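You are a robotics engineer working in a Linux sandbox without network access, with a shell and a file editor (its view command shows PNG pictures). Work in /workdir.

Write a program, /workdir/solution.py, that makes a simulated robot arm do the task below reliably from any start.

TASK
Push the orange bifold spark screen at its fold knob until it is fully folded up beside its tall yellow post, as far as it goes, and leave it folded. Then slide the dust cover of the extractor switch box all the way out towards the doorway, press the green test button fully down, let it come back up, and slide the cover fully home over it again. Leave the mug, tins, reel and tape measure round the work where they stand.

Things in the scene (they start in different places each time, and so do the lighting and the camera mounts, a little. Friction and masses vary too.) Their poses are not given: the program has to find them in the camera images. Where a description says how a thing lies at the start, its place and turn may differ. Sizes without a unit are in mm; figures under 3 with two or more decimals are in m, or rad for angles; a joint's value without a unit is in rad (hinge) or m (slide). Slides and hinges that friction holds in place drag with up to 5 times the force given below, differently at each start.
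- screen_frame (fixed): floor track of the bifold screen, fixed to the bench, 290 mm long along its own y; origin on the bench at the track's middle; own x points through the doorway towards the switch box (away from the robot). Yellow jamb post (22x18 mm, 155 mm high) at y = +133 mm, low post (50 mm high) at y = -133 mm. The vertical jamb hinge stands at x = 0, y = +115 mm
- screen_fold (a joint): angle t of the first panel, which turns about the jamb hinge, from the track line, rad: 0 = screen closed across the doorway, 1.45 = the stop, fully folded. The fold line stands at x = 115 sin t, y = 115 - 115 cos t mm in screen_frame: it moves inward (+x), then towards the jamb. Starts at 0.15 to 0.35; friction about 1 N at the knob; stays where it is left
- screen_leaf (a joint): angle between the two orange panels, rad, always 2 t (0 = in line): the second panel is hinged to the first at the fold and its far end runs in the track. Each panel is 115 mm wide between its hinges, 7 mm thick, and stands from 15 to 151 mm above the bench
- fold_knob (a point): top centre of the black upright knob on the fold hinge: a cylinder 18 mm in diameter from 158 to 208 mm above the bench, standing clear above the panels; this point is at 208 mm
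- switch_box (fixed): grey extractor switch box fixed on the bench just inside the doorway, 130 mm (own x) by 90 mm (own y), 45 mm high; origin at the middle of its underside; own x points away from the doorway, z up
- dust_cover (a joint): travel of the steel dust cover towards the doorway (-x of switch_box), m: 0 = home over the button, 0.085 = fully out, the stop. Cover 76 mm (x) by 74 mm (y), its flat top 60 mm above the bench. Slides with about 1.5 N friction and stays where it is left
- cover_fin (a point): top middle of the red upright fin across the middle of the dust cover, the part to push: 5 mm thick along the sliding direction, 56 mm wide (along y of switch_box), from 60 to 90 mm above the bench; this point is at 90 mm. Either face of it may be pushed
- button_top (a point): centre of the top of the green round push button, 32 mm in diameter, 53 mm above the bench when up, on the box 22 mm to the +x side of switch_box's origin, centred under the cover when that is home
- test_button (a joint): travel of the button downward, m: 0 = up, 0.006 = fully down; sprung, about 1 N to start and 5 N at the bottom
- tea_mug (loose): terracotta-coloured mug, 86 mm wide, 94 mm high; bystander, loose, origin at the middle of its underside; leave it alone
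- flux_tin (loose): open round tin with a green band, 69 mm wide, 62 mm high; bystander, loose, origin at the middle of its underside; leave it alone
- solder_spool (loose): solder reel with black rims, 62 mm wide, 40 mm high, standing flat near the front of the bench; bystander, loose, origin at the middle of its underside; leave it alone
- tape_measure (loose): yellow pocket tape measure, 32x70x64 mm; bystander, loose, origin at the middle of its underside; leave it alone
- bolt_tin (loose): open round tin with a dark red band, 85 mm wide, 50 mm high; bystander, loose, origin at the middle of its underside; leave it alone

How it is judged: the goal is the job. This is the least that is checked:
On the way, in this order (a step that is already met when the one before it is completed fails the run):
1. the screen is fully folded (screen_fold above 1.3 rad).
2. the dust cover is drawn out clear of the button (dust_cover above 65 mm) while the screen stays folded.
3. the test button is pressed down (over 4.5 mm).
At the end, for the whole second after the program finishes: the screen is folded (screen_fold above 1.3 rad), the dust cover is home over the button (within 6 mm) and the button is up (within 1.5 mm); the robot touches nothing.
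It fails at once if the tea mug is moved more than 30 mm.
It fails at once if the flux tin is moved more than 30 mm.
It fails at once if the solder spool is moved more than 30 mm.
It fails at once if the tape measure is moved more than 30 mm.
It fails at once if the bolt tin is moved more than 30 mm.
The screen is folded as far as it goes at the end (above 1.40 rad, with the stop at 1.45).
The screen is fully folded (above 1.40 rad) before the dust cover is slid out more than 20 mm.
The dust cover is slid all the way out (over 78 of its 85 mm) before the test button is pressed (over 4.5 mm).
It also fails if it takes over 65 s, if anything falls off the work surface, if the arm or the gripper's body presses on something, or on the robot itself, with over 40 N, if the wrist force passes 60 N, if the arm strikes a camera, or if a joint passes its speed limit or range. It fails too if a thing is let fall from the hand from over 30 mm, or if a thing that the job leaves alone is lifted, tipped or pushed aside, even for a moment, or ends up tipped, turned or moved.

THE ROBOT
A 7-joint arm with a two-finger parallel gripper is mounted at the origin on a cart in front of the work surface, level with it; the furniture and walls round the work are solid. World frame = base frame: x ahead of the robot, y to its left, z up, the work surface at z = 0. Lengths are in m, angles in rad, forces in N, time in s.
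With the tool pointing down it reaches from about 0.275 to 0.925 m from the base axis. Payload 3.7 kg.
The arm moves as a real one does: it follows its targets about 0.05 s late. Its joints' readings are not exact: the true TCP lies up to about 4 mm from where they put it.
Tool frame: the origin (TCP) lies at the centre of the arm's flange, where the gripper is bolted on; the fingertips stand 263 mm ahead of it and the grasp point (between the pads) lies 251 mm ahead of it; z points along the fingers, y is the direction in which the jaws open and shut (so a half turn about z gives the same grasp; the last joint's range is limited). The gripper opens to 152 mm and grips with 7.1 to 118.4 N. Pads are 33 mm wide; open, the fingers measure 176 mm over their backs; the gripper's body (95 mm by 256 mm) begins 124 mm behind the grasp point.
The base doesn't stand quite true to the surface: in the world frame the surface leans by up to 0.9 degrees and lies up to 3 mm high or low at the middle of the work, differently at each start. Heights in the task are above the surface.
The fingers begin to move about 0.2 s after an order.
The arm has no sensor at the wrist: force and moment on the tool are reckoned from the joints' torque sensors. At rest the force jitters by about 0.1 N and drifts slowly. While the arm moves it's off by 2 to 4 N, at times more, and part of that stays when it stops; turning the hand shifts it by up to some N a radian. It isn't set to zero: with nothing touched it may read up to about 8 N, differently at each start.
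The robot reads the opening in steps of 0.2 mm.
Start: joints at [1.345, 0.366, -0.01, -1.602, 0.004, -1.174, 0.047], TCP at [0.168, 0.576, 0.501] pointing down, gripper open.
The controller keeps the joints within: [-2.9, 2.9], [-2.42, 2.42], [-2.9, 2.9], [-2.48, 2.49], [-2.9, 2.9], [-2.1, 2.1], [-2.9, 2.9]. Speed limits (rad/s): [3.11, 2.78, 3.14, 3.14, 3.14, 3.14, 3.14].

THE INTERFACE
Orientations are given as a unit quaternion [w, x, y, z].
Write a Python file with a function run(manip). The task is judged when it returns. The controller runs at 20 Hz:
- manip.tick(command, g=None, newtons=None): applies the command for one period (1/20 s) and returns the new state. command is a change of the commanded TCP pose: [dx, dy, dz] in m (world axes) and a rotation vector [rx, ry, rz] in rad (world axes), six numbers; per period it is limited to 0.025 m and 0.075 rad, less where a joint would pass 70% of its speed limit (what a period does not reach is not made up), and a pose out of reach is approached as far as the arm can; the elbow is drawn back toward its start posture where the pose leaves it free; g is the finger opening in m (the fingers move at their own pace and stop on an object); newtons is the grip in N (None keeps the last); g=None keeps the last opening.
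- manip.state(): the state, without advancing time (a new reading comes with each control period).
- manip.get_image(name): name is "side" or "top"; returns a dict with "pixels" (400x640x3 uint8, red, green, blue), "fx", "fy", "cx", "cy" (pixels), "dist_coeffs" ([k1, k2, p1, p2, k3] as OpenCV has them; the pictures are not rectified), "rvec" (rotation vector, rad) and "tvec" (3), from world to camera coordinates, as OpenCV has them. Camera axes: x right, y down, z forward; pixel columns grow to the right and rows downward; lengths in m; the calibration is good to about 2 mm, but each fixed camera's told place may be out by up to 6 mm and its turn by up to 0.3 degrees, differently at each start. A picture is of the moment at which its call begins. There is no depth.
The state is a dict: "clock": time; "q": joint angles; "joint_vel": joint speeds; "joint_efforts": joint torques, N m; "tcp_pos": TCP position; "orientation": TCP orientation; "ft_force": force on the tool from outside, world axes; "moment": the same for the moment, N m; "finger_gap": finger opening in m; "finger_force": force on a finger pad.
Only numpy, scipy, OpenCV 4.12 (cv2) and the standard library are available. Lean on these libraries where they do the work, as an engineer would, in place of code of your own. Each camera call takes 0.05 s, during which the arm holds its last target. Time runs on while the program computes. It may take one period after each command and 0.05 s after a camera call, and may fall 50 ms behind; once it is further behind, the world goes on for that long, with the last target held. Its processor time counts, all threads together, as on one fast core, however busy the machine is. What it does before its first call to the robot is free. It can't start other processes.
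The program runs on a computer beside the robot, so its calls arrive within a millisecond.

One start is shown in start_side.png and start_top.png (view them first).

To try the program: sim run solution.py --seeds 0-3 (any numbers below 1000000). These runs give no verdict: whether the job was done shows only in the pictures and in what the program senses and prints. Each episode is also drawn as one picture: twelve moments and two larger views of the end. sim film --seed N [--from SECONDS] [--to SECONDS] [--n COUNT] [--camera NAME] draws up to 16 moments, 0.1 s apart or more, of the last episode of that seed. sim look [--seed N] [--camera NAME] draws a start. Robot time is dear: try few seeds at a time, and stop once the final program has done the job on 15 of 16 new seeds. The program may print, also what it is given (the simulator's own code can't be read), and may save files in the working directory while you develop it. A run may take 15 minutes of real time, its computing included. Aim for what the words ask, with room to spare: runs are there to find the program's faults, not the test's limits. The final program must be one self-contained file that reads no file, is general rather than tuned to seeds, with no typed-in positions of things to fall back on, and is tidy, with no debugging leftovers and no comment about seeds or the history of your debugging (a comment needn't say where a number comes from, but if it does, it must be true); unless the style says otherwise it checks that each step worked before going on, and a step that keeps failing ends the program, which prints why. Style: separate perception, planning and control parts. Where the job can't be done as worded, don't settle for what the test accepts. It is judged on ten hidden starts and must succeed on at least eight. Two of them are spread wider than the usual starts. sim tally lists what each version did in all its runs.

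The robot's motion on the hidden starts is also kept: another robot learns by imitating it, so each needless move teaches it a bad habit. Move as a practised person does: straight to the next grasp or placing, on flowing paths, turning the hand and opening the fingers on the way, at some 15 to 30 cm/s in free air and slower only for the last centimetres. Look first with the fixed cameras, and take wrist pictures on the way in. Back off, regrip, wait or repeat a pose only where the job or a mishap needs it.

View /workdir/start_side.png

View /workdir/start_top.png

```bash
cd /workdir; ls -la; sim --help; sim run --help; sim look --help; sim film --help; nproc; python3 -c "import matplotlib; print(matplotlib.__version__)"
```

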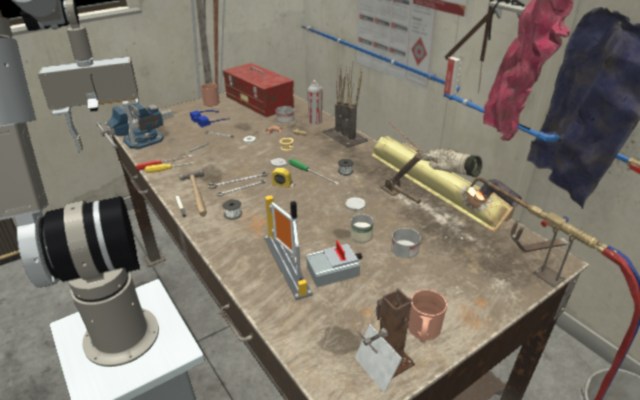

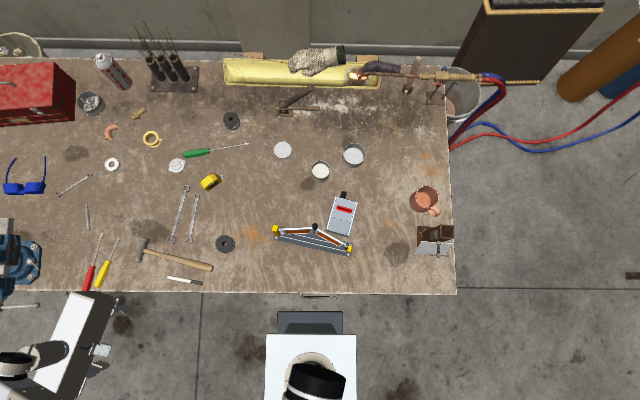

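```text
total 716
drwxr-xr-x  3 agent agent   4096 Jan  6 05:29 .
drwxr-xr-x 23 root  root    4096 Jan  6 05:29 ..
drwxr-xr-x  2 agent agent   4096 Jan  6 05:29 pics
-rw-r--r--  1 agent agent 329689 Jan  1  1970 start_side.png
-rw-r--r--  1 agent agent 388254 Jan  1  1970 start_top.png
usage: sim [-h] {run,look,film,tally} ...

positional arguments:
  {run,look,film,tally}

options:
  -h, --help            show this help message and exit
usage: sim run [-h] [--seeds SEEDS] [--film] program

positional arguments:
  program

options:
  -h, --help     show this help message and exit
  --seeds SEEDS
  --film
usage: sim look [-h] [--seed SEED] [--camera CAMERA]

options:
  -h, --help       show this help message and exit
  --seed SEED
  --camera CAMERA
usage: sim film [-h] [--seed SEED] [--from START] [--to STOP] [--n N]
                [--camera CAMERA]

options:
  -h, --help       show this help message and exit
  --seed SEED
  --from START
  --to STOP
  --n N
  --camera CAMERA
4
Traceback (most recent call last):
  File "<string>", line 1, in <module>
    import matplotlib; print(matplotlib.__version__)
    ^^^^^^^^^^^^^^^^^
ModuleNotFoundError: No module named 'matplotlib'
```

```bash
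cd /workdir; mkdir -p data; cat > cap.py <<'E'
import numpy as np, pickle, time, os
def run(manip):
    d={n:manip.get_image(n) for n in ("side","top")}
    d['top2']=manip.get_image("top")
    d['state']=manip.state()
    k=len(os.listdir('data'))
    pickle.dump(d,open('data/%d_%d.pkl'%(k,time.time_ns()%10**9),'wb'))
    print(k,{n:{a:b for a,b in d[n].items() if a!='pixels'} for n in ('side','top')},d['state'])
E
time sim run cap.py --seeds 0-3; ls data pics; sim look --seed 5; sim tally
```

```text
seed 0: ran (1.45 s)
  peaks (forces smoothed over 0.04 s; joint_speed as a share of its limit): {'wrist_N': 0.03, 'joint_speed': 0.0}
  printed:
    1 {'side': {'fx': 464.56308831405994, 'fy': 464.56308831405994, 'cx': 325.67655420152073, 'cy': 209.37320644831203, 'dist_coeffs': array([-0.08639977,  0.        ,  0.        ,  0.        ,  0.        ]), 'rvec': array([ 2.0779432 , -0.69456761,  0.33219169]), 'tvec': array([-0.49677907,  0.3244734 ,  1.11351483])}, 'top': {'fx': 390.3832755086166, 'fy': 390.3832755086166, 'cx': 316.6098492553731, 'cy': 201.57059570703115, 'dist_coeffs': array([-0.00737652,  0.        ,  0.        ,  0.        ,  0.        ]), 'rvec': array([ 2.10132964, -2.11203232,  0.21677765]), 'tvec': array([0.01502755, 0.64312812, 1.32274586])}} {'clock': 0.15, 'q': array([ 1.34479794,  0.36686166, -0.0099951 , -1.60256813,  0.00402795,
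           -1.17368234,  0.0468073 ]), 'joint_vel': array([-0.00177872,  0.0005156 ,  0.00081642, -0.00037438,  0.00212377,
            0.00271768, -0.00102656]), 'joint_efforts': array([  1.05719079, -53.77352225,  -2.03768108,  30.1551366 ,
            -0.69958687,  -1.24181231,  -0.23999091]), 'tcp_pos': array([0.16790222, 0.5759271 , 0.50066006]), 'orientation': array([ 4.28628335e-04,  7.99971256e-01,  6.00037851e-01, -6.18747985e-04]), 'ft_force': array([ 2.54853069,  3.54518358, -5.83324023]), 'moment': array([ 0.44912312, -0.67867961, -0.21191063]), 'finger_force': 0.0, 'finger_gap': 0.15238200000000002}
seed 1: ran (1.45 s)
  peaks (forces smoothed over 0.04 s; joint_speed as a share of its limit): {'wrist_N': 0.06, 'joint_speed': 0.0}
  printed:
    3 {'side': {'fx': 464.56308831405994, 'fy': 464.56308831405994, 'cx': 325.67655420152073, 'cy': 209.37320644831203, 'dist_coeffs': array([-0.08639977,  0.        ,  0.        ,  0.        ,  0.        ]), 'rvec': array([ 2.12904892, -0.69232343,  0.31953007]), 'tvec': array([-0.50933755,  0.30938141,  1.130585  ])}, 'top': {'fx': 390.3832755086166, 'fy': 390.3832755086166, 'cx': 316.6098492553731, 'cy': 201.57059570703115, 'dist_coeffs': array([-0.00737652,  0.        ,  0.        ,  0.        ,  0.        ]), 'rvec': array([ 2.11257354, -2.1521581 ,  0.19367403]), 'tvec': array([0.00641691, 0.61037476, 1.33828702])}} {'clock': 0.15, 'q': array([ 1.3448176 ,  0.36685475, -0.00999517, -1.60257166,  0.00402537,
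           -1.17370286,  0.04680035]), 'joint_vel': array([-0.0003463 , -0.00162542, -0.00125764,  0.00103315, -0.00112624,
            0.00085562,  0.00114455]), 'joint_efforts': array([  0.37764883, -68.95716536,  -1.5273048 ,  23.49670502,
            -1.27912849,   0.8425369 ,  -0.21405245]), 'tcp_pos': array([0.16789001, 0.575925  , 0.50066291]), 'orientation': array([ 4.34991130e-04,  7.99962989e-01,  6.00048862e-01, -6.24612017e-04]), 'ft_force': array([ 0.17903191, -4.35689963, -1.57342582]), 'moment': array([-0.22071544,  0.06762491, -0.2156062 ]), 'finger_force': 0.0, 'finger_gap': 0.15238200000000002}
seed 2: ran (1.45 s)
  peaks (forces smoothed over 0.04 s; joint_speed as a share of its limit): {'wrist_N': 0.03, 'joint_speed': 0.0}
  printed:
    0 {'side': {'fx': 464.56308831405994, 'fy': 464.56308831405994, 'cx': 325.67655420152073, 'cy': 209.37320644831203, 'dist_coeffs': array([-0.08639977,  0.        ,  0.        ,  0.        ,  0.        ]), 'rvec': array([ 2.07477557, -0.66770225,  0.32951313]), 'tvec': array([-0.50409222,  0.34374781,  1.11509431])}, 'top': {'fx': 390.3832755086166, 'fy': 390.3832755086166, 'cx': 316.6098492553731, 'cy': 201.57059570703115, 'dist_coeffs': array([-0.00737652,  0.        ,  0.        ,  0.        ,  0.        ]), 'rvec': array([ 2.07608559, -2.13163915,  0.20448494]), 'tvec': array([0.01647274, 0.62642763, 1.34782203])}} {'clock': 0.15, 'q': array([ 1.34479933,  0.36687175, -0.01000143, -1.60257081,  0.00402623,
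           -1.17368574,  0.04679732]), 'joint_vel': array([ 1.04987558e-03,  8.07920887e-05,  1.62468370e-03, -5.97802523e-05,
           -1.07107394e-03, -6.91411248e-04, -2.65387620e-04]), 'joint_efforts': array([ 1.84753308e-01, -5.31309961e+01, -2.72966353e+00,  3.19031825e+01,
           -1.78231000e+00, -4.62391640e-02, -4.10891375e-02]), 'tcp_pos': array([0.16790464, 0.57592653, 0.5006533 ]), 'orientation': array([ 4.35294764e-04,  7.99969417e-01,  6.00040294e-01, -6.23713482e-04]), 'ft_force': array([-0.23512929, -0.833256  , -5.23311817]), 'moment': array([ 0.19107225,  0.36154974, -0.06575664]), 'finger_force': 0.0, 'finger_gap': 0.15238200000000002}
seed 3: ran (1.45 s)
  peaks (forces smoothed over 0.04 s; joint_speed as a share of its limit): {'wrist_N': 0.03, 'joint_speed': 0.0}
  printed:
    2 {'side': {'fx': 464.56308831405994, 'fy': 464.56308831405994, 'cx': 325.67655420152073, 'cy': 209.37320644831203, 'dist_coeffs': array([-0.08639977,  0.        ,  0.        ,  0.        ,  0.        ]), 'rvec': array([ 2.10596679, -0.62863435,  0.37874819]), 'tvec': array([-0.51438668,  0.28765317,  1.11814615])}, 'top': {'fx': 390.3832755086166, 'fy': 390.3832755086166, 'cx': 316.6098492553731, 'cy': 201.57059570703115, 'dist_coeffs': array([-0.00737652,  0.        ,  0.        ,  0.        ,  0.        ]), 'rvec': array([ 2.09333328, -2.12111336,  0.21256217]), 'tvec': array([0.00821376, 0.62202433, 1.33835841])}} {'clock': 0.15, 'q': array([ 1.34477916,  0.36686929, -0.01001404, -1.60257113,  0.00402336,
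           -1.17369807,  0.04679582]), 'joint_vel': array([ 7.86160536e-04,  7.69362278e-05,  2.13278770e-03, -9.74272063e-04,
           -1.05776029e-03,  3.22001724e-04, -3.97067985e-05]), 'joint_efforts': array([  1.7765254 , -68.73644902,  -1.23448249,  28.58910797,
            -0.68543757,  -0.32465526,  -0.08039772]), 'tcp_pos': array([0.16792176, 0.57591796, 0.50065534]), 'orientation': array([ 4.41270338e-04,  7.99978216e-01,  6.00028556e-01, -6.25355856e-04]), 'ft_force': array([1.95696395, 0.62990083, 1.43595593]), 'moment': array([ 0.10780752, -0.14421508, -0.06134076]), 'finger_force': 0.0, 'finger_gap': 0.15238200000000002}
4 run
data:
0_71063965.pkl
1_260985183.pkl
2_313409734.pkl
3_378796417.pkl

pics:
picture: /workdir/pics/look_1.png
version 1, cap.py: 4 runs, on seeds 0-3; peak wrist force 0 N, highest fall 0 mm, largest shift of a thing to be left alone 0 mm
The program as it stands hasn't run.

real	0m8.777s
user	0m0.049s
sys	0m0.014s
```

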